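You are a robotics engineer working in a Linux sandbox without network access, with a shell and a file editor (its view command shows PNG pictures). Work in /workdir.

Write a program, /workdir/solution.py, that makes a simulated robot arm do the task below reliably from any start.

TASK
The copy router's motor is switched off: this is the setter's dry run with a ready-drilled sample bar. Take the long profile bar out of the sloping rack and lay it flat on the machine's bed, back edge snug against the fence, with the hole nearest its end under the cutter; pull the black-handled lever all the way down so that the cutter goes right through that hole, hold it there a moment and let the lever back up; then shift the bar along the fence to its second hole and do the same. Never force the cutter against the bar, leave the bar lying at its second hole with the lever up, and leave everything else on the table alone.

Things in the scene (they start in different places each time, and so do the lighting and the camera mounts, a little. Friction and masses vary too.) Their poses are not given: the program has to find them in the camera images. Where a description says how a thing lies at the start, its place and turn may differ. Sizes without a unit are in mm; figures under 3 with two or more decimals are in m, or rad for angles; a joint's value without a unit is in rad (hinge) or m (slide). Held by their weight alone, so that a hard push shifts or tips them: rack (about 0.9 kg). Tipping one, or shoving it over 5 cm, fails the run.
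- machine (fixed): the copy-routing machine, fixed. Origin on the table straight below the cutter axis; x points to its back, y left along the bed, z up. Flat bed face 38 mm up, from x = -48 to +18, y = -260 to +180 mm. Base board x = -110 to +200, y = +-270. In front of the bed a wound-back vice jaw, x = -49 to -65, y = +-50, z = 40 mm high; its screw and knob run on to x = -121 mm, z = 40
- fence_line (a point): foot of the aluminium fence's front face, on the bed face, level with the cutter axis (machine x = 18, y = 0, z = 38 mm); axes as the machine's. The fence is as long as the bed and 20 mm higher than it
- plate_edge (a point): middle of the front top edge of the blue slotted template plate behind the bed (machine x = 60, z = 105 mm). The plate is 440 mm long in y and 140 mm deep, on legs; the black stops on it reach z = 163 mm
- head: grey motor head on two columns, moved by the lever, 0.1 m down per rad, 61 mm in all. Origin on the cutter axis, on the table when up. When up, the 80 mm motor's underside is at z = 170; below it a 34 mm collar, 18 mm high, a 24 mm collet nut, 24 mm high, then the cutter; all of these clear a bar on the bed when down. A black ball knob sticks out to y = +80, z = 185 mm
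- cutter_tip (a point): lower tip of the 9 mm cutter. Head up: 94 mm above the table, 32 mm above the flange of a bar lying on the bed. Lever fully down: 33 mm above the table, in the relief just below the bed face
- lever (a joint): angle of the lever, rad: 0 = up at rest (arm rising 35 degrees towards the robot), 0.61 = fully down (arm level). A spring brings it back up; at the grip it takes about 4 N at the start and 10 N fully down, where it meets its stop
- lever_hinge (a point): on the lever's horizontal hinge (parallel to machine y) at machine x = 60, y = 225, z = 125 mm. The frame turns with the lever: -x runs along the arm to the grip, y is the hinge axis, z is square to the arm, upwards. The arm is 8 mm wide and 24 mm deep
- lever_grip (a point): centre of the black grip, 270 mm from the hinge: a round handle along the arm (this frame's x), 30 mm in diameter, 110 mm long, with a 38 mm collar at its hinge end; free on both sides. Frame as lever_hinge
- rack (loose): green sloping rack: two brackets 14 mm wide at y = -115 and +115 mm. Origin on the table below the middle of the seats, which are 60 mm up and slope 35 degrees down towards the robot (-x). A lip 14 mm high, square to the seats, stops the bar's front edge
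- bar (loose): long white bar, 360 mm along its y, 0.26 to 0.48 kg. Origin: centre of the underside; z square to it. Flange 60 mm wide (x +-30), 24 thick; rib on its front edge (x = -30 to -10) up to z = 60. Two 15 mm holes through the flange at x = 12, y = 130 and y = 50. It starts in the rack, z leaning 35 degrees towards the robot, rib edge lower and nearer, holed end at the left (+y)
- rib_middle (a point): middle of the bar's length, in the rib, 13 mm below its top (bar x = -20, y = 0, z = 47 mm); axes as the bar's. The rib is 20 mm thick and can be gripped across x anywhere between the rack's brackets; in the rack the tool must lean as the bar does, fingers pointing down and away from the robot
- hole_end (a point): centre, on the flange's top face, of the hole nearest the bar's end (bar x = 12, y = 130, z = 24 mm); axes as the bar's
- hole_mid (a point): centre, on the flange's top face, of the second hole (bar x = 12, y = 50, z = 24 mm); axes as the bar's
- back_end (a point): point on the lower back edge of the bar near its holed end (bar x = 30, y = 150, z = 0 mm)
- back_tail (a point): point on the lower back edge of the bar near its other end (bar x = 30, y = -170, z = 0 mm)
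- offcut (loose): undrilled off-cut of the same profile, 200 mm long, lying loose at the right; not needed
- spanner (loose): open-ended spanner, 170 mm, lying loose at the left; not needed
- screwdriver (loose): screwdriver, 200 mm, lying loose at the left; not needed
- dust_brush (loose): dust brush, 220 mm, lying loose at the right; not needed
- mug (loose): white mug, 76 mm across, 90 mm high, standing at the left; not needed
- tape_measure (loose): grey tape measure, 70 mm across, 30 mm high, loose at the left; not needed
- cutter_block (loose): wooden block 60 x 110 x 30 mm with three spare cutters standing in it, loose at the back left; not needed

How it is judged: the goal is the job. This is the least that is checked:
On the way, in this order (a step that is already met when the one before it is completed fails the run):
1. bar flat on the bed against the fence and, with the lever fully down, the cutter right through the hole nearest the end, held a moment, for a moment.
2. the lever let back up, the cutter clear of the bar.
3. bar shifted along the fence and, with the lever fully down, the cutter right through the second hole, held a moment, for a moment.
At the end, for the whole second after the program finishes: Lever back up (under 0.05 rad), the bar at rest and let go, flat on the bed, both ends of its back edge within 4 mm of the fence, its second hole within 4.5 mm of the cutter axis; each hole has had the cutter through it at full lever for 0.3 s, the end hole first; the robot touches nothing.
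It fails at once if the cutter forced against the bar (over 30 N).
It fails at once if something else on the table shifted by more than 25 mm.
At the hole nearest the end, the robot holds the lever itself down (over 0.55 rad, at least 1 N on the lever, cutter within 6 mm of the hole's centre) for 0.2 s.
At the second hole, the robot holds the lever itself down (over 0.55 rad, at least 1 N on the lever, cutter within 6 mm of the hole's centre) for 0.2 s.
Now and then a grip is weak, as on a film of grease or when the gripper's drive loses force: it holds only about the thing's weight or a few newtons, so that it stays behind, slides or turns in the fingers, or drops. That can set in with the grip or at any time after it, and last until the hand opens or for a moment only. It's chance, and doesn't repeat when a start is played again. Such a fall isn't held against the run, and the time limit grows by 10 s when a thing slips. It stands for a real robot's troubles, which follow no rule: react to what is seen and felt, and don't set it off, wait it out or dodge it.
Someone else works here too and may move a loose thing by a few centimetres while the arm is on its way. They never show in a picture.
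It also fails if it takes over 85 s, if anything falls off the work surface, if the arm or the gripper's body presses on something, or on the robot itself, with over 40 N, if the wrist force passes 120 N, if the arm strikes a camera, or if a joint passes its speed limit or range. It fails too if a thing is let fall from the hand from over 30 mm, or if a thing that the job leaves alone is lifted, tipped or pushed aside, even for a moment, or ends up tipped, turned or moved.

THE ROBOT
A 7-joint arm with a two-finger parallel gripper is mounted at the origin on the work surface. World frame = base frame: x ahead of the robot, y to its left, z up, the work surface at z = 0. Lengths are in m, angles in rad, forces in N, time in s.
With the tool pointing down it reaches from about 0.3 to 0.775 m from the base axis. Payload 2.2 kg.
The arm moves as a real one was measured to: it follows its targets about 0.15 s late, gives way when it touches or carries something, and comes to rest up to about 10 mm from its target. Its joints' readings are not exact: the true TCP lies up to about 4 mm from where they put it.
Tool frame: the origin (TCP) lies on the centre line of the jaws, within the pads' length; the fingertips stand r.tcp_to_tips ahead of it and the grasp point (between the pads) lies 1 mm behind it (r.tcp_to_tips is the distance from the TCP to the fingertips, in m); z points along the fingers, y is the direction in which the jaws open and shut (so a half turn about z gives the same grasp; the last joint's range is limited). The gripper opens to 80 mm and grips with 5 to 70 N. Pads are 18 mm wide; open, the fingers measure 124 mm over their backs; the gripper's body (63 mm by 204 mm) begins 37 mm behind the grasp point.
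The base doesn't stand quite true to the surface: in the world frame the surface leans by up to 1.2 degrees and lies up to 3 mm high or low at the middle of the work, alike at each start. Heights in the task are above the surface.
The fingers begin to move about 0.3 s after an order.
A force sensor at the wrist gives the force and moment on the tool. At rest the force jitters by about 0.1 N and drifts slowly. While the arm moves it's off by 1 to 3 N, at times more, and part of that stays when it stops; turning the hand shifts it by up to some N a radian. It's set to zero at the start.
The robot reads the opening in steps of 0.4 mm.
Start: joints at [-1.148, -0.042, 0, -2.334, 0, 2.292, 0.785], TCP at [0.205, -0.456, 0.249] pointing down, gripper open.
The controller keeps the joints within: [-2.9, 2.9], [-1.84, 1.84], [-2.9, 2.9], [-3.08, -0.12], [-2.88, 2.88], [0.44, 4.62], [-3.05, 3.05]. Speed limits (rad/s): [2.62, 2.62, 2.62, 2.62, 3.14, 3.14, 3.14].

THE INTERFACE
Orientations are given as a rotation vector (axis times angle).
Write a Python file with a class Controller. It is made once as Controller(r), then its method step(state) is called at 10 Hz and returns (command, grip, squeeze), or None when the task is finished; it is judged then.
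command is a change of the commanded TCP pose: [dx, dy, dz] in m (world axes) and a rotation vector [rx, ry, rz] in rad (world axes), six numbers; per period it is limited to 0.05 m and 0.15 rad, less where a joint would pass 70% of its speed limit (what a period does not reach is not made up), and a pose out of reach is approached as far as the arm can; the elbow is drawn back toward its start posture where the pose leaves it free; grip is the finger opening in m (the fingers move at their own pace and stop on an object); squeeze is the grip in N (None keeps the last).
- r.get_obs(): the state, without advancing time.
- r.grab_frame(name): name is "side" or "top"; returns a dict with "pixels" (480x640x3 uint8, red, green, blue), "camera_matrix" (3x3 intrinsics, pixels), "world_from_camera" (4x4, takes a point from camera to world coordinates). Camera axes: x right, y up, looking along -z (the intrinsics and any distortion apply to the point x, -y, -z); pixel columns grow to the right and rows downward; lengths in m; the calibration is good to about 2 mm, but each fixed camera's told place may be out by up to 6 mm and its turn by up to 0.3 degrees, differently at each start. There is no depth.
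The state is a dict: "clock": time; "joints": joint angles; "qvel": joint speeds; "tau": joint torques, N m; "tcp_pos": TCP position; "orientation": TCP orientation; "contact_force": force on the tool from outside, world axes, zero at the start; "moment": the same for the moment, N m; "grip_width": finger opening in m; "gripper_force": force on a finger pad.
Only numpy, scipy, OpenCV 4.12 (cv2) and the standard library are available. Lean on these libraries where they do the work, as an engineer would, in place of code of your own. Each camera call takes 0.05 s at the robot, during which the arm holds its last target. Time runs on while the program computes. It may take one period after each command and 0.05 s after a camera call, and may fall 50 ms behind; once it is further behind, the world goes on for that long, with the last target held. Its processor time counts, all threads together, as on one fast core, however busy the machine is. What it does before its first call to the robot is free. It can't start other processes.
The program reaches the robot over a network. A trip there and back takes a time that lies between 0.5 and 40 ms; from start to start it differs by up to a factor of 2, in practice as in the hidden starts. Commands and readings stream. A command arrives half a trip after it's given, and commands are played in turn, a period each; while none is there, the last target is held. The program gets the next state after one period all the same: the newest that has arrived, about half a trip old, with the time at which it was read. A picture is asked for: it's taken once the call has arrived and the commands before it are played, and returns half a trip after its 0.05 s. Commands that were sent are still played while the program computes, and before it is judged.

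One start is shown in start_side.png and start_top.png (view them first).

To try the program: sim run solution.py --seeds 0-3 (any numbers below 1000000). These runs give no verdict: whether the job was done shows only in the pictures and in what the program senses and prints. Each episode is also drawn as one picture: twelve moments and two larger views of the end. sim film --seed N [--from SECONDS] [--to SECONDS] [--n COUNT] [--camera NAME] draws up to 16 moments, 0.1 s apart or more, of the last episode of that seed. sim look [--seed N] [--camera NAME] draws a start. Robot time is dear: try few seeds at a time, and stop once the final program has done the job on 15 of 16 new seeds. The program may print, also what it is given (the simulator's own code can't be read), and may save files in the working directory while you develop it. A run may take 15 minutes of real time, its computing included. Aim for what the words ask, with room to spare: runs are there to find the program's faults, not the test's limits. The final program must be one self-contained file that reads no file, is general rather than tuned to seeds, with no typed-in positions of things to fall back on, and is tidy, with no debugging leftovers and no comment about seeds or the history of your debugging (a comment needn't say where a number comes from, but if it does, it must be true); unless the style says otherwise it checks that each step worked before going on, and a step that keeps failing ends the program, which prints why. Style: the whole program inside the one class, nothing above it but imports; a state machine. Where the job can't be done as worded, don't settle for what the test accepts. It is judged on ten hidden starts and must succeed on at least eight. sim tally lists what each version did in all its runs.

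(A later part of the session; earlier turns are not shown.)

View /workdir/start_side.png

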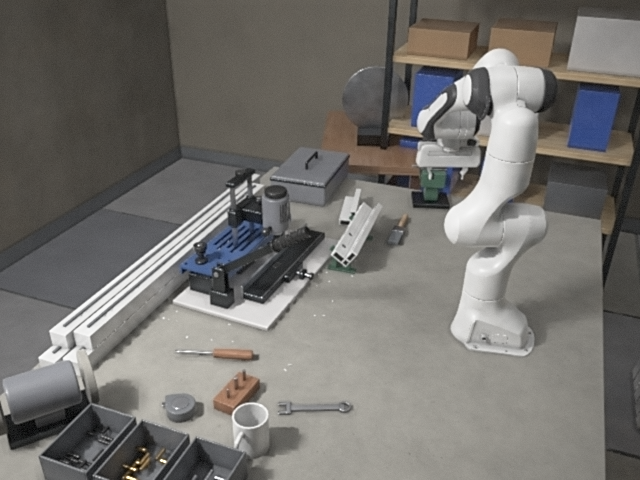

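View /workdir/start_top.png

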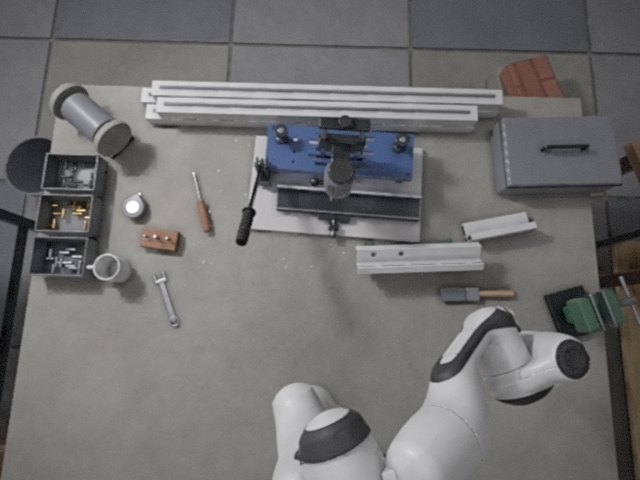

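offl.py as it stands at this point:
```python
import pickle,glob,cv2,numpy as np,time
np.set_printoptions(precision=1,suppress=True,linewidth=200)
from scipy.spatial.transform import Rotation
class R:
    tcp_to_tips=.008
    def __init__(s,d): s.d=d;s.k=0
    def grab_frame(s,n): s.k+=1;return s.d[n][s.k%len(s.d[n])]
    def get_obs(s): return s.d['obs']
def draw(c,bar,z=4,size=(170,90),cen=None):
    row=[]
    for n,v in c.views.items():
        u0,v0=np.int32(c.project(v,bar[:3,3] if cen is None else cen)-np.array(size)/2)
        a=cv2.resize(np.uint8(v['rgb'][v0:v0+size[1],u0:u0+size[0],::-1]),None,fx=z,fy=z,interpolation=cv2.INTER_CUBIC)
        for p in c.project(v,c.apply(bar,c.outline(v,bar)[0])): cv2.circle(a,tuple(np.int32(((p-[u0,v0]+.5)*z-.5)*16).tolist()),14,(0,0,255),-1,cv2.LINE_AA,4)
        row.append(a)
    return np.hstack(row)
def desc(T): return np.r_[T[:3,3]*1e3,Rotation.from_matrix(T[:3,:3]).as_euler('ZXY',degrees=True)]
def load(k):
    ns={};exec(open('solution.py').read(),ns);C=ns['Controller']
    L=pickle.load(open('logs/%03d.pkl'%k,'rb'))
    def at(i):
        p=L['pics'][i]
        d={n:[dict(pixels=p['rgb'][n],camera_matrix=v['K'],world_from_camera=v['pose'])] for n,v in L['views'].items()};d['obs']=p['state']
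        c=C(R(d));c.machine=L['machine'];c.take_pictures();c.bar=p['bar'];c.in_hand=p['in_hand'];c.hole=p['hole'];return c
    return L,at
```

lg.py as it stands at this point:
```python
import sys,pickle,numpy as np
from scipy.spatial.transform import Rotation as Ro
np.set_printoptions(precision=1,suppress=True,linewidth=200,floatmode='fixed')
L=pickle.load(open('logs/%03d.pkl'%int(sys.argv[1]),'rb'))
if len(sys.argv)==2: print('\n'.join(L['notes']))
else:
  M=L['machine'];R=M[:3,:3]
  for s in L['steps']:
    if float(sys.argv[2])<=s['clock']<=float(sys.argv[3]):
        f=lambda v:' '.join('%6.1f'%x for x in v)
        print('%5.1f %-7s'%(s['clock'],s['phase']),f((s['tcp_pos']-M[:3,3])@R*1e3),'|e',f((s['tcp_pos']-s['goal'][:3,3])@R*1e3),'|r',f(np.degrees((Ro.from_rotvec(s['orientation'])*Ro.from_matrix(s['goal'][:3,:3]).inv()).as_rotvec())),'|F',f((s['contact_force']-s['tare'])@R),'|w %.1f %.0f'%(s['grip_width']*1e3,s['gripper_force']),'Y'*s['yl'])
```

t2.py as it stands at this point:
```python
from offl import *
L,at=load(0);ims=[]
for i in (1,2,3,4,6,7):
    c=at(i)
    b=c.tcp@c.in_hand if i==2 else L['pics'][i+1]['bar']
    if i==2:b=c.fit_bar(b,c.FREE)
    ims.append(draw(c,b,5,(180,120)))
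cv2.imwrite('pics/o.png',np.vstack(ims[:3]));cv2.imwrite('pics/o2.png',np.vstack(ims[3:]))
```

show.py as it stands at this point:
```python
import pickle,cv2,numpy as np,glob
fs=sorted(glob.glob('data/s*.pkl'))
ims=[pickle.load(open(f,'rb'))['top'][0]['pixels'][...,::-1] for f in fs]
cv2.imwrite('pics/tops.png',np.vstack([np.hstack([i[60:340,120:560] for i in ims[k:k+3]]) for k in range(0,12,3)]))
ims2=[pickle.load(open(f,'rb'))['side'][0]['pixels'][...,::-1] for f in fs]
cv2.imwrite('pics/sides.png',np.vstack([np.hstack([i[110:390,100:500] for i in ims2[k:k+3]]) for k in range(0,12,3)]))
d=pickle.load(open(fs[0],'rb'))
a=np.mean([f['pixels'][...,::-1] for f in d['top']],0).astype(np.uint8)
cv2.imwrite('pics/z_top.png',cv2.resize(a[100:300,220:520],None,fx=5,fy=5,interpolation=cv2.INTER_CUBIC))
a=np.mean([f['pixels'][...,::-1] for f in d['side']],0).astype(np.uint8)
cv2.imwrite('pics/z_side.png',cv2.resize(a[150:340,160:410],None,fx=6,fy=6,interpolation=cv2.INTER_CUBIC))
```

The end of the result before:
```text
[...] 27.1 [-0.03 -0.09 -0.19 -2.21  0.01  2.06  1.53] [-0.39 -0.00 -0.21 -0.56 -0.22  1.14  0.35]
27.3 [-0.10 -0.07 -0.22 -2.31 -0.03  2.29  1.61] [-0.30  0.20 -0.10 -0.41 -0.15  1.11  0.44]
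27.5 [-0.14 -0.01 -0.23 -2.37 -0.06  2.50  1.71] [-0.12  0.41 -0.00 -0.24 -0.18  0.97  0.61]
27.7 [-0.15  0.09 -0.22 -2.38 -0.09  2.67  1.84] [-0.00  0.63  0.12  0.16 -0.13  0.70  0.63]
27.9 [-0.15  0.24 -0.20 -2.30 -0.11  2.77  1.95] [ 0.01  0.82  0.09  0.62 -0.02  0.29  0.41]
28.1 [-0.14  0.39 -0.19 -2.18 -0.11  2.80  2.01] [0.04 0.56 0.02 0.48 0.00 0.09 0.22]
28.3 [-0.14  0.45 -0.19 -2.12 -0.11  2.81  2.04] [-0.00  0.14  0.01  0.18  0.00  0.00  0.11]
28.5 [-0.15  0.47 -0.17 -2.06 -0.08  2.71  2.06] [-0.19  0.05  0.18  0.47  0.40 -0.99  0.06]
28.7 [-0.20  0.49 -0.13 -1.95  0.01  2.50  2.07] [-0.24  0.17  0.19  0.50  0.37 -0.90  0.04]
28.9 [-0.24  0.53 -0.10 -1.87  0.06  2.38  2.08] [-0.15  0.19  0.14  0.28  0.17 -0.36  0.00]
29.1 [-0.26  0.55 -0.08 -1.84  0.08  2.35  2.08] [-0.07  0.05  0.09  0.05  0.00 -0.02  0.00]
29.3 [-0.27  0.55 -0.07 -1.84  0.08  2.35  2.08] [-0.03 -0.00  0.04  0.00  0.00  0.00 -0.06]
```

```bash
cd /workdir; cat > kin.py <<'E'
import numpy as np,cv2
from scipy.spatial.transform import Rotation as Ro
LINKS=((0,0.333,0),(0,0,-90),(0,0.316,90),(0.0825,0,90),(-0.0825,0.384,-90),(0,0,90),(0.088,0,90))
LO=np.array([-2.9,-1.84,-2.9,-3.08,-2.88,.44,-3.05]);HI=np.array([2.9,1.84,2.9,-.12,2.88,4.62,3.05]);VM=np.array([2.62]*4+[3.14]*3)
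Q0=np.array([-1.148,-0.042,0,-2.334,0,2.292,0.785])
def dh(a,d,al,t):
    ca,sa,c,s=np.cos(al),np.sin(al),np.cos(t),np.sin(t)
    return np.array([[c,-s,0,a],[s*ca,c*ca,-sa,-d*sa],[s*sa,c*sa,ca,d*ca],[0,0,0,1]])
def fk(q,tool=.2104):
    T=np.eye(4);F=[]
    for (a,d,al),t in zip(LINKS,q): T=T@dh(a,d,np.radians(al),t);F.append(T)
    T=T@dh(0,tool,0,-np.pi/4);F=np.array(F)
    return T,np.r_[np.cross(F[:,:3,2],T[:3,3]-F[:,:3,3]).T,F[:,:3,2].T],F
def diff(A,B): return np.r_[A[:3,3]-B[:3,3],cv2.Rodrigues(A[:3,:3]@B[:3,:3].T)[0][:,0]]
def ikstep(q,c,k=.05,lam=.01,w=1,n=4):
    T=fk(q)[0];G=T.copy();G[:3,3]+=c[:3];G[:3,:3]=cv2.Rodrigues(c[3:])[0]@T[:3,:3];q0=q.copy();W=np.array([1,1,1,w,w,w])
    for i in range(n):
        T,J,_=fk(q);J=J*W[:,None];P=J.T@np.linalg.inv(J@J.T+lam**2*np.eye(6))
        q=np.clip(q+P@(W*diff(G,T))+(i==0)*k*(np.eye(7)-np.linalg.pinv(J)@J)@(Q0-q),LO,HI)
    r=np.max(abs(q-q0)/(.07*VM))
    return q0+(q-q0)/max(1,r),r
if __name__=='__main__':
    import pickle
    np.set_printoptions(precision=2,suppress=True,linewidth=200,floatmode='fixed')
    S=pickle.load(open('logs/000.pkl','rb'))['steps']
    for s in S[::150]:
        T=np.eye(4);T[:3,3]=s['tcp_pos'];T[:3,:3]=Ro.from_rotvec(s['orientation']).as_matrix();print(diff(fk(s['joints'])[0],T)*1e3)
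    for k in (0,.02,.04,.06,.1,.15):
        q=S[0]['joints'].copy();Q=[q]
        for a,b in zip(S[:330],S[1:331]): q,r=ikstep(q,diff(b['sent'],a['sent']),k);Q.append(q)
        E=np.array(Q[:-2])-np.array([s['joints'] for s in S[2:331]]);print(k,np.sqrt((E**2).mean(0)),E[25],E[45])
E
python3 kin.py
```

```text
[ 0.00 -0.00  0.80  0.00  0.00  0.00]
[ 0.55 -0.25  0.53  0.00  0.00  0.00]
[ 0.01 -0.00  0.80  0.00  0.00  0.00]
[0.01 0.00 0.80 0.00 0.00 0.00]
[0.01 0.00 0.80 0.00 0.00 0.00]
[ 0.57 -0.22  0.52  0.00  0.00  0.00]
[ 0.08 -0.07  0.79  0.00  0.00  0.00]
0 [0.15 0.05 0.16 0.06 0.11 0.08 0.10] [-0.09  0.02  0.09  0.03  0.04  0.03 -0.05] [-0.37 -0.03  0.35  0.01  0.07  0.06 -0.12]
0.02 [0.30 0.05 0.30 0.06 0.13 0.08 0.09] [-0.14  0.02  0.14  0.03  0.05  0.04 -0.05] [-0.33 -0.03  0.31  0.01  0.06  0.05 -0.10]
0.04 [0.32 0.05 0.32 0.06 0.14 0.07 0.09] [-0.18  0.02  0.18  0.03  0.05  0.04 -0.06] [-0.28 -0.04  0.27  0.00  0.05  0.05 -0.09]
0.06 [0.32 0.05 0.33 0.06 0.14 0.07 0.10] [-0.20  0.02  0.21  0.03  0.05  0.04 -0.06] [-0.25 -0.04  0.24  0.00  0.04  0.04 -0.07]
0.1 [0.33 0.05 0.34 0.06 0.14 0.07 0.10] [-0.23  0.02  0.23  0.03  0.05  0.04 -0.06] [-0.21 -0.04  0.20 -0.00  0.03  0.04 -0.06]
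0.15 [0.34 0.05 0.35 0.06 0.14 0.07 0.09] [-0.24  0.02  0.24  0.03  0.05  0.04 -0.06] [-0.19 -0.04  0.19 -0.00  0.02  0.03 -0.05]
```

```bash
cd /workdir; sed -i 's/tool=.2104/tool=.2112/; s/@(Q0-q),LO/@(MASK*(Q0-q)),LO/; s/^def dh/MASK=np.ones(7)\ndef dh/' kin.py; cat > k2.py <<'E'
import kin,pickle
from kin import *
np.set_printoptions(precision=2,suppress=True,linewidth=200,floatmode='fixed')
S=pickle.load(open('logs/000.pkl','rb'))['steps']
s=S[150];T=np.eye(4);T[:3,3]=s['tcp_pos'];print(diff(fk(s['joints'])[0],T)[:3]*1e3)
for m in ([0,1,1,1,1,1,1],[0,1,1,1,1,1,0],[0,0,1,0,0,0,0],[0,0,1,0,1,0,0]):
  kin.MASK=np.array(m)
  for k in (.02,.05,.1,.2):
    q=S[0]['joints'].copy();Q=[q]
    for a,b in zip(S[:330],S[1:331]): q,r=ikstep(q,diff(b['sent'],a['sent']),k);Q.append(q)
    E=np.array(Q[:-2])-np.array([s['joints'] for s in S[2:331]]);print(m,k,np.sqrt((E**2).mean(0)),E[25],E[45])
E
python3 k2.py
```

```text
[ 0.00 -0.00 -0.00]
[0, 1, 1, 1, 1, 1, 1] 0.02 [0.18 0.04 0.19 0.05 0.14 0.06 0.11] [-0.03  0.02  0.03  0.02  0.03  0.03 -0.03] [-0.13 -0.04  0.13 -0.01  0.01  0.02 -0.03]
[0, 1, 1, 1, 1, 1, 1] 0.05 [0.18 0.05 0.18 0.05 0.14 0.06 0.10] [ 0.04  0.01 -0.04  0.02  0.02  0.02 -0.02] [ 0.09 -0.03 -0.08 -0.02 -0.03 -0.01  0.05]
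[0, 1, 1, 1, 1, 1, 1] 0.1 [0.19 0.05 0.19 0.06 0.13 0.07 0.10] [ 0.11  0.01 -0.11  0.01  0.00  0.02  0.00] [ 0.29 -0.02 -0.27 -0.04 -0.07 -0.04  0.12]
[0, 1, 1, 1, 1, 1, 1] 0.2 [0.20 0.05 0.20 0.06 0.13 0.07 0.10] [ 0.18  0.00 -0.17  0.01 -0.02  0.02  0.03] [ 0.45 -0.00 -0.43 -0.05 -0.11 -0.07  0.19]
[0, 1, 1, 1, 1, 1, 0] 0.02 [0.07 0.04 0.07 0.05 0.06 0.06 0.06] [-0.03  0.02  0.04  0.02  0.03  0.03 -0.03] [-0.20 -0.04  0.20 -0.00  0.03  0.03 -0.05]
[0, 1, 1, 1, 1, 1, 0] 0.05 [0.03 0.04 0.02 0.05 0.04 0.06 0.05] [ 0.03  0.01 -0.02  0.02  0.02  0.02 -0.02] [-0.05 -0.04  0.05 -0.01 -0.01  0.01  0.00]
[0, 1, 1, 1, 1, 1, 0] 0.1 [0.06 0.04 0.06 0.05 0.05 0.06 0.06] [ 0.09  0.01 -0.09  0.01  0.00  0.02  0.00] [ 0.08 -0.04 -0.07 -0.02 -0.04 -0.00  0.05]
[0, 1, 1, 1, 1, 1, 0] 0.2 [0.10 0.04 0.10 0.05 0.07 0.06 0.07] [ 0.14 -0.00 -0.14  0.00 -0.04  0.02  0.03] [ 0.15 -0.04 -0.15 -0.03 -0.08 -0.01  0.09]
[0, 0, 1, 0, 0, 0, 0] 0.02 [0.12 0.05 0.12 0.06 0.08 0.07 0.08] [-0.06  0.02  0.07  0.02  0.04  0.03 -0.04] [-0.33 -0.03  0.32  0.01  0.06  0.05 -0.11]
[0, 0, 1, 0, 0, 0, 0] 0.05 [0.10 0.04 0.10 0.06 0.06 0.07 0.07] [-0.03  0.02  0.04  0.02  0.04  0.03 -0.04] [-0.30 -0.04  0.28  0.00  0.05  0.05 -0.09]
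[0, 0, 1, 0, 0, 0, 0] 0.1 [0.10 0.04 0.10 0.05 0.06 0.07 0.07] [ 0.00  0.02  0.00  0.02  0.03  0.03 -0.03] [-0.27 -0.04  0.26  0.00  0.04  0.04 -0.08]
[0, 0, 1, 0, 0, 0, 0] 0.2 [0.11 0.04 0.12 0.05 0.07 0.07 0.07] [ 0.03  0.01 -0.03  0.02  0.02  0.02 -0.02] [-0.26 -0.04  0.25 -0.00  0.03  0.04 -0.07]
[0, 0, 1, 0, 1, 0, 0] 0.02 [0.08 0.04 0.08 0.05 0.06 0.06 0.06] [-0.02  0.02  0.03  0.02  0.03  0.03 -0.03] [-0.21 -0.04  0.20 -0.00  0.03  0.03 -0.06]
[0, 0, 1, 0, 1, 0, 0] 0.05 [0.04 0.04 0.03 0.05 0.04 0.06 0.05] [ 0.05  0.01 -0.04  0.02  0.01  0.02 -0.01] [-0.07 -0.04  0.07 -0.01 -0.01  0.02  0.00]
[0, 0, 1, 0, 1, 0, 0] 0.1 [0.07 0.04 0.06 0.05 0.05 0.06 0.06] [ 0.12  0.01 -0.12  0.01 -0.01  0.02  0.01] [ 0.04 -0.04 -0.04 -0.02 -0.04  0.00  0.05]
[0, 0, 1, 0, 1, 0, 0] 0.2 [0.11 0.04 0.11 0.05 0.08 0.06 0.07] [ 0.15 -0.02 -0.15 -0.01 -0.08  0.02  0.07] [ 0.06 -0.06 -0.07 -0.04 -0.10  0.00  0.09]
```

```bash
cd /workdir; sed -i 's/^MASK=np.ones(7)/MASK=np.array([0,1,1,1,1,1,0])/' kin.py; cat > k3.py <<'E'
from kin import *
from offl import R
import sys
np.set_printoptions(precision=2,suppress=True,linewidth=200,floatmode='fixed')
ns={};exec(open('solution.py').read(),ns);C=ns['Controller']
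SP=[(4,(0,.055,0),.055),(4,(0,.078,0),.055),(4,(0,0,-.22),.06),(4,(0,.05,-.18),.05),(4,(0,.09,-.08),.04),(5,(0,0,0),.055),(5,(.088,.03,0),.05),(5,(.088,-.01,0),.05),(6,(0,0,.07),.05),(6,(.045,.045,.085),.03)]
def clear(q,M):
    T,J,F=fk(q);P=[(F[i]@np.r_[c,1],r) for i,c,r in SP]+[(T@[0,y,z,1],.032) for y in np.linspace(-.072,.072,5) for z in (-.07,-.095)]
    m=[];b=[]
    for p,r in P:
        l=np.linalg.inv(M)@p;m.append(np.hypot(max(np.hypot(*l[:2])-.04,0),max(l[2]-.29,.17-l[2],0))-r)
        b.append(np.hypot(max(np.hypot(*p[:2])-.085,0),max(p[2]-.4,0))-r)
    return min(m),min(b)
def sim(M,bar,lean):
    q=Q0.copy();T=fk(q)[0];c=C(R({'obs':dict(tcp_pos=T[:3,3],orientation=Ro.from_matrix(T[:3,:3]).as_rotvec(),contact_force=np.zeros(3),grip_width=.02)}))
    c.machine=M;c.bar=M@bar;c.find_bar=lambda:0;c.check_bar_in_hand=lambda:0
    c.settle=lambda *a:c.wait(.5)
    g0=c.rib_grasp;c.rib_grasp=lambda:g0()@c.pose(rotvec=(0,lean,0))
    out=[]
    def run(g):
        nonlocal q
        a=c.goal;rs=[];cl=[];Q=[]
        for _ in g:
            q,r=ikstep(q,diff(c.goal,a),n=2);a=c.goal;c.tcp=a;rs.append(r);cl.append(clear(q,M));Q.append(q)
        out.append(np.r_[max(rs),np.min(cl,0),np.min(np.minimum(HI-Q,Q-LO)),q[4],q[5]])
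    run(c.approach());run(c.glide([c.rib_grasp()],.07));c.in_hand=np.linalg.inv(c.goal)@c.bar
    run(c.carry());run(c.glide([c.hand_for(c.seated(0))],.02));c.in_hand=None
    run(c.glide([c.backed_off(c.goal,.05)],.1));run(c.travel(c.backed_off(c.lever_grasp(),.05)))
    return np.array(out)
P=lambda *a:C.pose(*a)
for lean in eval(sys.argv[1]):
  rng=np.random.default_rng(0);O=[]
  for i in range(50):
    M=P((rng.uniform(.615,.655),rng.uniform(-.1,.1),0),(0,0,rng.uniform(-.07,.07)))
    b=np.linalg.inv(M)@P((rng.uniform(.41,.49),rng.uniform(-.26,-.11),.06),(0,0,rng.uniform(-.3,.3)))@P((0,0,0),(0,-.61,0))
    O.append(sim(M,b,lean))
  O=np.array(O);print('lean',lean,'(ratio, motor, base, limit, q5, q6)');print(np.c_[O.min(0),O.max(0)[:,[0,4,5]],np.median(O[...,0],0)])
E
python3 k3.py "(0,-.25,.25,.35)"
```

```text
lean 0 (ratio, motor, base, limit, q5, q6)
[[0.72 0.17 0.05 0.00 0.47 2.72 3.20 2.56 3.57 1.13]
 [0.14 0.14 0.06 0.00 0.15 2.74 1.15 2.85 3.72 0.16]
 [1.68 0.02 0.08 0.07 0.07 2.64 5.57 0.45 3.16 2.52]
 [0.04 0.01 0.18 0.61 0.07 2.64 0.04 0.38 3.17 0.04]
 [0.11 0.01 0.18 0.64 0.06 2.55 0.15 0.31 3.05 0.13]
 [0.50 0.03 0.15 0.42 0.14 1.33 0.62 0.49 1.57 0.55]]
lean -0.25 (ratio, motor, base, limit, q5, q6)
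[[0.58 0.17 0.07 0.05 1.14 2.46 1.10 2.20 2.87 0.70]
 [0.11 0.14 0.12 0.27 1.25 2.54 0.18 2.34 2.84 0.14]
 [1.01 0.02 0.13 0.34 0.21 2.28 1.97 0.56 2.70 1.32]
 [0.04 0.00 0.23 0.88 0.20 2.28 0.04 0.51 2.72 0.04]
 [0.09 0.00 0.23 0.93 0.19 2.19 0.12 0.46 2.62 0.10]
 [0.41 0.04 0.19 0.66 0.02 1.31 0.51 0.29 1.51 0.46]]
lean 0.25 (ratio, motor, base, limit, q5, q6)
[[ 0.69  0.14  0.05  0.00 -0.00  2.92  3.38  2.38  3.90  1.95]
 [ 0.15  0.12  0.06  0.00 -0.55  2.87  1.52  2.53  3.94  0.17]
 [ 0.83 -0.04  0.08  0.00 -1.33  2.39  6.26  1.99  3.94  4.60]
 [ 0.04 -0.05  0.12  0.00 -1.33  2.43  0.34  1.95  3.98  0.06]
 [ 0.08 -0.06  0.12  0.01 -0.84  2.34  1.45  2.00  4.05  0.14]
 [ 0.50 -0.03  0.06  0.00 -0.10  1.18  4.78  2.71  4.62  0.69]]
lean 0.35 (ratio, motor, base, limit, q5, q6)
[[ 0.71  0.15  0.05  0.00 -0.09  2.98  4.16  2.31  3.91  2.21]
 [ 0.15  0.14  0.06  0.00 -0.60  2.92  1.49  2.43  3.98  0.30]
 [ 0.76 -0.04  0.08  0.00 -1.38  2.45  6.37  1.99  3.96  4.82]
 [ 0.04 -0.05  0.14  0.00 -1.39  2.42  0.19  1.95  4.00  0.06]
 [ 0.07 -0.06  0.14  0.02 -0.98  2.33  1.71  2.01  4.07  0.14]
 [ 0.66 -0.05  0.11  0.00 -0.15  1.00  5.03  2.85  4.62  1.03]]
```

```bash
cd /workdir; cat > k4.py <<'E'
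import sys;sys.argv=['','()']
exec(open('k3.py').read())
for my,yaw in ((-.095,.06),(-.095,0),(0,-.06),(.09,0)):
 M=P((.635,my,0),(0,0,yaw))
 for lean in (0,-.25):
  q=np.array([-.2,.5,0,-1.9,0,2.4,2.1]);G=M@P((-.032,-.13,.082),np.array((1,-1,0))*np.pi/2**.5)@P((0,0,0),(0,lean,0))
  for i in range(150): q,r=ikstep(q,diff(G,fk(q)[0])*.3)
  T,J,F=fk(q);print(my,yaw,lean,q,np.round(clear(q,M),3),(np.linalg.inv(M)@F[4]@[0,.078,0,1])[:3]*1e3,(np.linalg.inv(M)@F[4])[:3,3]*1e3)
E
python3 k4.py
```

```text
-0.095 0.06 0 [-0.36  0.64 -0.00 -1.81  0.00  2.45  1.94] [-0.01  0.28] [-81.04 -23.12 293.20] [-112.52  -94.49  293.20]
-0.095 0.06 -0.25 [-0.51  0.70  0.13 -1.70  0.18  2.27  1.76] [0.00 0.30] [-60.68 -71.75 314.85] [-104.67 -134.16  298.91]
-0.095 0 0 [-0.36  0.62 -0.00 -1.84  0.00  2.47  2.00] [-0.00  0.28] [-87.17 -26.15 293.20] [-114.45  -99.23  293.20]
-0.095 0 -0.25 [-0.52  0.67  0.13 -1.75  0.20  2.30  1.80] [0.01 0.29] [-65.66 -73.08 314.51] [-106.78 -137.30  298.11]
0 -0.06 0 [-0.21  0.54 -0.00 -1.99  0.00  2.53  2.20] [0.02 0.26] [-107.21  -39.60  293.20] [-118.99 -116.71  293.20]
0 -0.06 -0.25 [-0.41  0.57  0.16 -1.94  0.25  2.44  1.95] [0.02 0.27] [-81.83 -79.05 312.98] [-112.78 -148.42  295.27]
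0.09 0 0 [-0.07  0.53  0.00 -2.01 -0.00  2.54  2.29] [0.03 0.26] [-114.65  -46.35  293.20] [-119.81 -124.18  293.20]
0.09 0 -0.25 [-0.27  0.55  0.17 -1.98  0.26  2.48  2.02] [0.03 0.26] [-89.09 -82.64 312.07] [-115.00 -153.92  293.87]
```

```bash
cd /workdir; cat > t3.py <<'E'
import sys;sys.argv=['','()']
exec(open('k3.py').read())
from offl import load
L,at=load(0);ims=[]
for i in (1,3,7):
    c=at(i);T,J,F=fk(c.state['joints']);row=[]
    for n,v in c.views.items():
        u0,v0=np.int32(c.project(v,F[4][:3,3])-[110,80]);v0=max(v0,0);z=4
        a=cv2.resize(np.uint8(v['rgb'][v0:v0+160,u0:u0+220,::-1]),None,fx=z,fy=z,interpolation=cv2.INTER_CUBIC)
        for k,cc,r in SP:
            p=(F[k]@np.r_[cc,1])[:3];uv=c.project(v,p);d=-((p-v['pose'][:3,3])@v['pose'][:3,2])
            cv2.circle(a,tuple(np.int32((uv-[u0,v0]+.5)*z).tolist()),int(r*v['K'][0,0]/d*z),(0,0,255),1)
        for zz in (.17,.27,.29):
            t=np.linspace(0,6.3,30);q=c.project(v,c.apply(c.machine,np.c_[.04*np.cos(t),.04*np.sin(t),zz+0*t]));cv2.polylines(a,[np.int32((q-[u0,v0]+.5)*z)],True,(0,255,0),1)
        row.append(a)
    ims.append(np.hstack(row))
cv2.imwrite('pics/o.png',np.vstack(ims))
E
python3 t3.py
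```

View /workdir/pics/o.png

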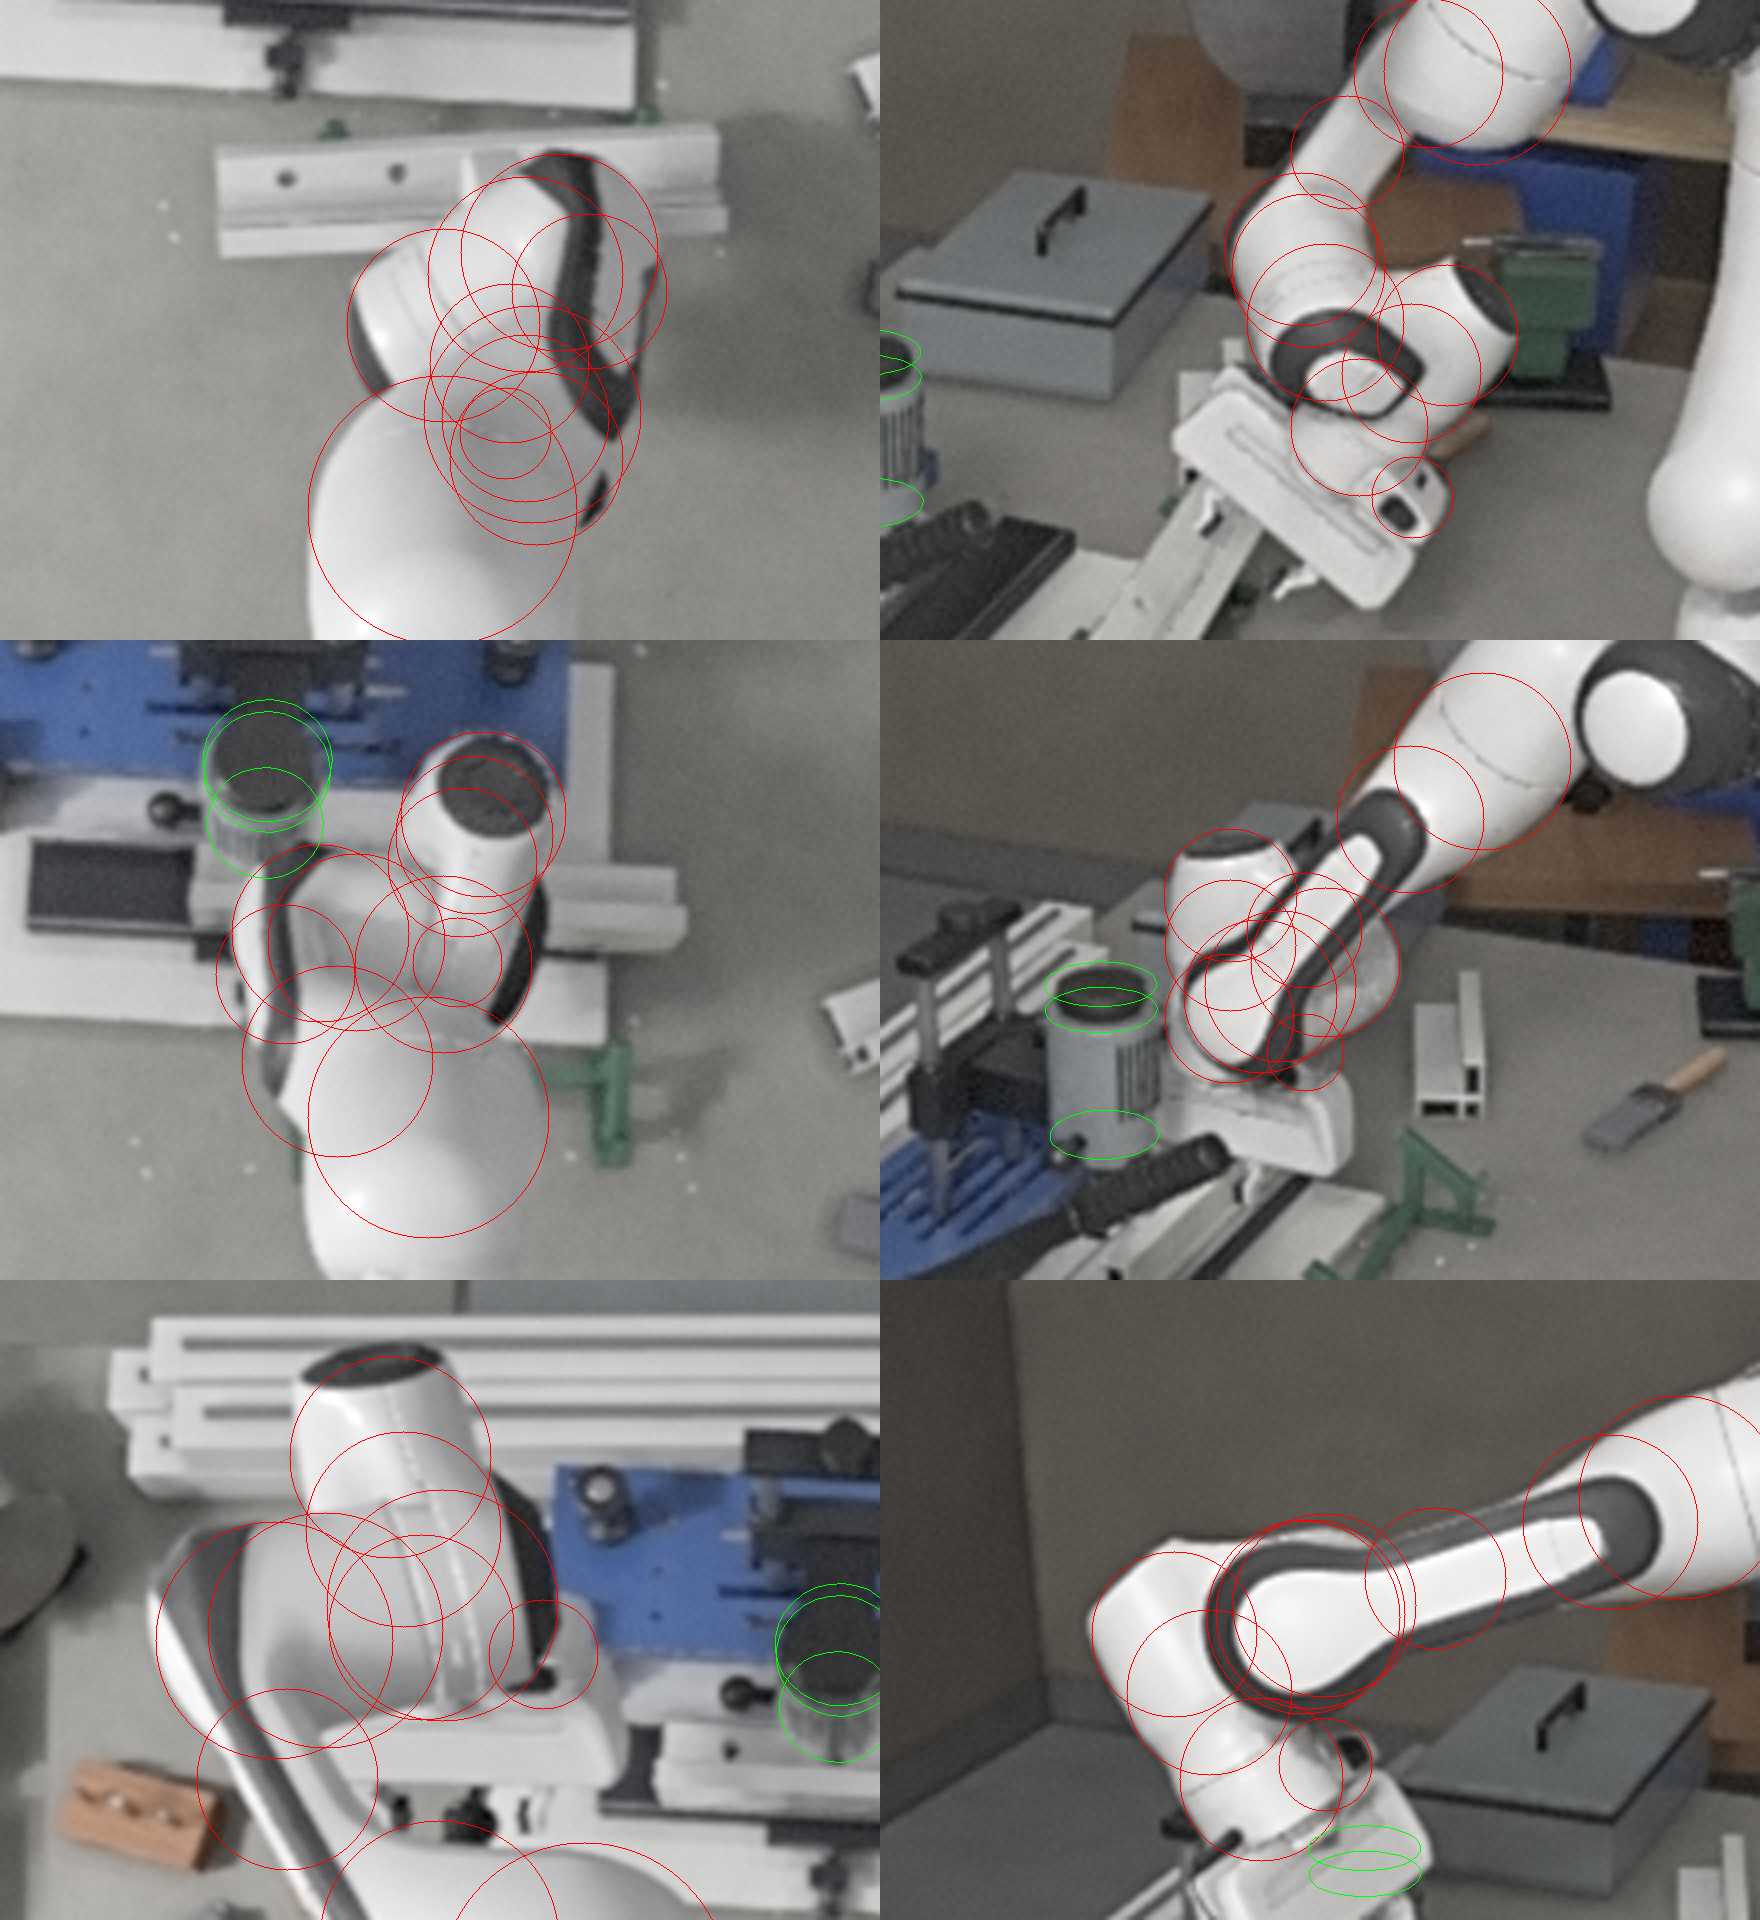

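```bash
cd /workdir; python3 lg.py 0 44 100 | grep -E " (seat|align|release)" | awk 'NR%3==0' | cut -c1-34,84-130 | head -70; cat > t4.py <<'E'
from offl import *
def ends(c,bar):
    v=c.views['top'];m=c.outline(v,bar,False);px,n=c.edge_pixels(v,bar,*m);out=[]
    for g in (1,2,3):
        v['linear']=cv2.GaussianBlur((v['rgb']@np.float32([.299,.587,.114])/255)**g,(0,0),.6)
        s,f=c.snap(v,px,n,1.5);e=-((s-px)*n).sum(1);P=m[0]
        out+=[np.mean(e[f&(P[:,1]*k>.179)&(abs(m[1][:,0])>.5)]) for k in (1,-1)]+[9]
    return np.array(out)
np.set_printoptions(precision=2)
L,at=load(0)
for i in (1,3,4,7,10):
    c=at(i);b=L['pics'][i+1]['bar'];print(i,ends(c,b))
ns={};exec(open('solution.py').read(),ns)
for fn in sorted(glob.glob('data/s*.pkl')):
    c=ns['Controller'](R(pickle.load(open(fn,'rb'))));list(c.survey());print(ends(c,c.bar))
E
python3 t4.py
```

```text
 45.1 seat     -35.5 -130.8   78.5|F   -4.9    0.1    2.6 |w 19.7 60 Y
 45.4 seat     -35.4 -130.8   78.5|F   -5.6   -0.2    3.6 |w 19.7 60 Y
 45.7 seat     -35.4 -130.8   78.5|F   -7.4   -0.9    5.0 |w 19.7 60 Y
 46.0 align    -35.3 -130.8   78.5|F  -10.6   -0.6    6.1 |w 19.7 60 Y
 46.3 align    -35.3 -130.8   78.5|F  -10.0   -0.5    5.9 |w 19.7 60 Y
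 46.6 align    -35.4 -130.8   78.4|F   -8.3   -0.4    6.6 |w 19.7 60 Y
 46.9 align    -35.5 -130.8   78.4|F   -6.4   -1.0    5.6 |w 19.7 60 Y
 47.2 align    -35.5 -130.8   78.5|F   -4.8   -1.2    3.7 |w 19.7 60 Y
 47.5 align    -35.5 -130.8   78.5|F   -4.7   -1.2    3.6 |w 19.7 60 Y
 47.9 release  -35.5 -130.8   78.5|F   -4.1   -0.5    3.4 |w 19.7 60 Y
 48.2 release  -35.5 -130.8   78.5|F   -3.1   -0.2    2.0 |w 19.7 60 Y
 48.5 release  -34.9 -130.8   78.7|F    0.0   -0.3   -0.0 |w 45.4 0 
 48.8 release  -32.5 -131.1   82.8|F   -0.9   -0.3   -2.0 |w 65.8 0 
 58.6 seat     -35.4 -130.8   78.5|F   -4.6    1.5    2.7 |w 19.7 60 Y
 58.9 seat     -35.5 -130.8   78.5|F   -4.3    1.3    2.8 |w 19.7 60 Y
 59.2 seat     -35.5 -130.8   78.5|F   -5.0    1.0    4.4 |w 19.7 60 Y
 59.5 seat     -35.4 -130.5   76.3|F   -7.4    0.1    2.8 |w 19.7 29 Y
 59.8 align    -35.3 -130.5   75.7|F  -13.8    1.4    8.7 |w 20.0 29 Y
 60.1 align    -35.3 -130.5   75.8|F  -12.4    1.5    7.0 |w 19.7 64 Y
 60.5 release  -35.4 -130.4   75.8|F   -6.3    0.7    2.9 |w 19.7 63 Y
 60.8 release  -35.5 -130.4   75.8|F   -3.5   -0.2    1.3 |w 19.7 62 Y
 61.1 release  -34.4 -129.1   76.1|F    0.4    0.9    0.3 |w 35.5 0 Y
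 61.4 release  -33.9 -128.5   76.5|F   -0.6    0.7   -0.1 |w 63.9 0 
 61.7 release  -25.2 -129.6  104.0|F    0.7    0.8   -1.0 |w 66.2 0 
 71.6 seat     -35.5 -130.9   78.4|F   -4.4    0.2    2.9 |w 19.7 60 Y
 71.9 seat     -35.5 -130.9   78.4|F   -5.3   -0.4    3.8 |w 19.7 60 Y
 72.2 seat     -35.4 -130.8   78.4|F   -6.8   -0.2    5.3 |w 19.7 60 Y
 72.5 align    -35.3 -130.8   78.5|F  -10.2   -0.7    6.1 |w 19.7 60 Y
 72.8 align    -35.3 -130.8   78.5|F  -10.1   -0.2    6.3 |w 19.7 60 Y
 73.1 align    -35.4 -130.8   78.4|F   -7.9   -0.1    6.8 |w 19.7 60 Y
 73.4 align    -35.5 -130.8   78.4|F   -6.2   -0.7    5.5 |w 19.7 60 Y
 73.8 release  -35.5 -130.9   78.4|F   -4.6   -0.3    3.1 |w 19.7 60 Y
 74.1 release  -35.5 -130.9   78.4|F   -3.1   -0.2    2.0 |w 19.7 60 Y
 74.4 release  -35.0 -130.6   78.6|F   -0.4   -0.3    0.0 |w 45.4 0 
 74.7 release  -33.0 -130.9   83.0|F    0.3   -0.1   -0.5 |w 65.8 0 
 84.5 seat     -35.4 -130.8   78.5|F   -4.8    0.4    2.4 |w 19.7 60 Y
 84.8 seat     -35.5 -130.8   78.4|F   -4.3    0.1    2.6 |w 19.7 37 Y
 85.1 seat     -35.5 -130.8   78.1|F   -2.5   -0.5    3.2 |w 19.7 37 Y
 85.4 seat     -35.5 -130.4   76.0|F   -4.6   -0.1    3.3 |w 19.7 37 Y
 85.7 seat     -35.4 -130.3   75.7|F   -7.4   -0.0    5.4 |w 19.7 37 Y
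 86.0 align    -35.4 -130.3   75.7|F   -9.8    0.3    5.2 |w 19.7 37 Y
 86.3 align    -35.4 -130.3   75.7|F   -9.4    0.6    5.2 |w 19.7 37 Y
 86.7 release  -35.5 -130.3   75.7|F   -7.5    0.4    5.8 |w 19.7 37 Y
 87.0 release  -35.5 -130.3   75.6|F   -5.8    0.3    5.0 |w 19.7 37 Y
 87.3 release  -35.5 -130.3   75.7|F   -3.0    0.1    2.7 |w 35.5 1 Y
 87.6 release  -34.8 -130.0   76.3|F   -0.4   -0.2   -0.7 |w 63.9 0 
 87.9 release  -26.3 -131.1  104.3|F   -0.5   -0.9    0.6 |w 66.2 0 
 97.7 seat     -35.5 -131.0   78.5|F   -4.6    0.8    2.8 |w 19.7 60 Y
 98.0 seat     -35.5 -131.0   78.4|F   -4.8    0.5    3.9 |w 19.7 60 Y
 98.3 seat     -35.4 -130.9   78.4|F   -6.8    0.1    5.1 |w 19.7 60 Y
 98.6 align    -35.3 -130.9   78.5|F  -10.6    0.0    6.4 |w 19.7 60 Y
 98.9 align    -35.3 -130.9   78.5|F  -10.3    0.1    6.4 |w 19.7 60 Y
 99.2 align    -35.4 -130.9   78.4|F   -8.3   -0.2    6.7 |w 19.7 60 Y
 99.5 align    -35.5 -130.9   78.4|F   -5.8   -0.6    4.8 |w 19.7 60 Y
 99.8 align    -35.5 -130.9   78.4|F   -4.9   -1.1    4.1 |w 19.7 60 Y
1 [0.16 1.03 9.   0.09 0.88 9.   0.03 0.64 9.  ]
3 [0.54 0.7  9.   0.3  0.61 9.   0.08 0.43 9.  ]
4 [0.57 0.74 9.   0.29 0.68 9.   0.16 0.63 9.  ]
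7 [0.93 0.32 9.   0.64 0.23 9.   0.5  0.21 9.  ]
10 [0.85 0.32 9.   0.66 0.27 9.   0.52 0.21 9.  ]
[0.34 1.04 9.   0.21 0.91 9.   0.08 0.68 9.  ]
[ 0.14  0.1   9.   -0.14  0.22  9.   -0.38  0.15  9.  ]
[ 0.11  0.7   9.    0.09  0.57  9.   -0.11  0.39  9.  ]
[0.16 0.98 9.   0.05 0.77 9.   0.01 0.58 9.  ]
[ 0.11  0.41  9.    0.07  0.35  9.   -0.03  0.06  9.  ]
[ 0.06  0.27  9.   -0.04  0.16  9.   -0.06  0.04  9.  ]
[ 0.27  0.29  9.    0.23  0.2   9.    0.11 -0.07  9.  ]
[0.31 0.78 9.   0.19 0.67 9.   0.02 0.54 9.  ]
[ 0.21  0.69  9.    0.02  0.44  9.   -0.1   0.31  9.  ]
[ 0.14  0.86  9.    0.07  0.78  9.   -0.04  0.58  9.  ]
[0.37 0.86 9.   0.31 0.8  9.   0.08 0.61 9.  ]
[ 0.41  0.62  9.    0.19  0.46  9.   -0.02  0.25  9.  ]
```

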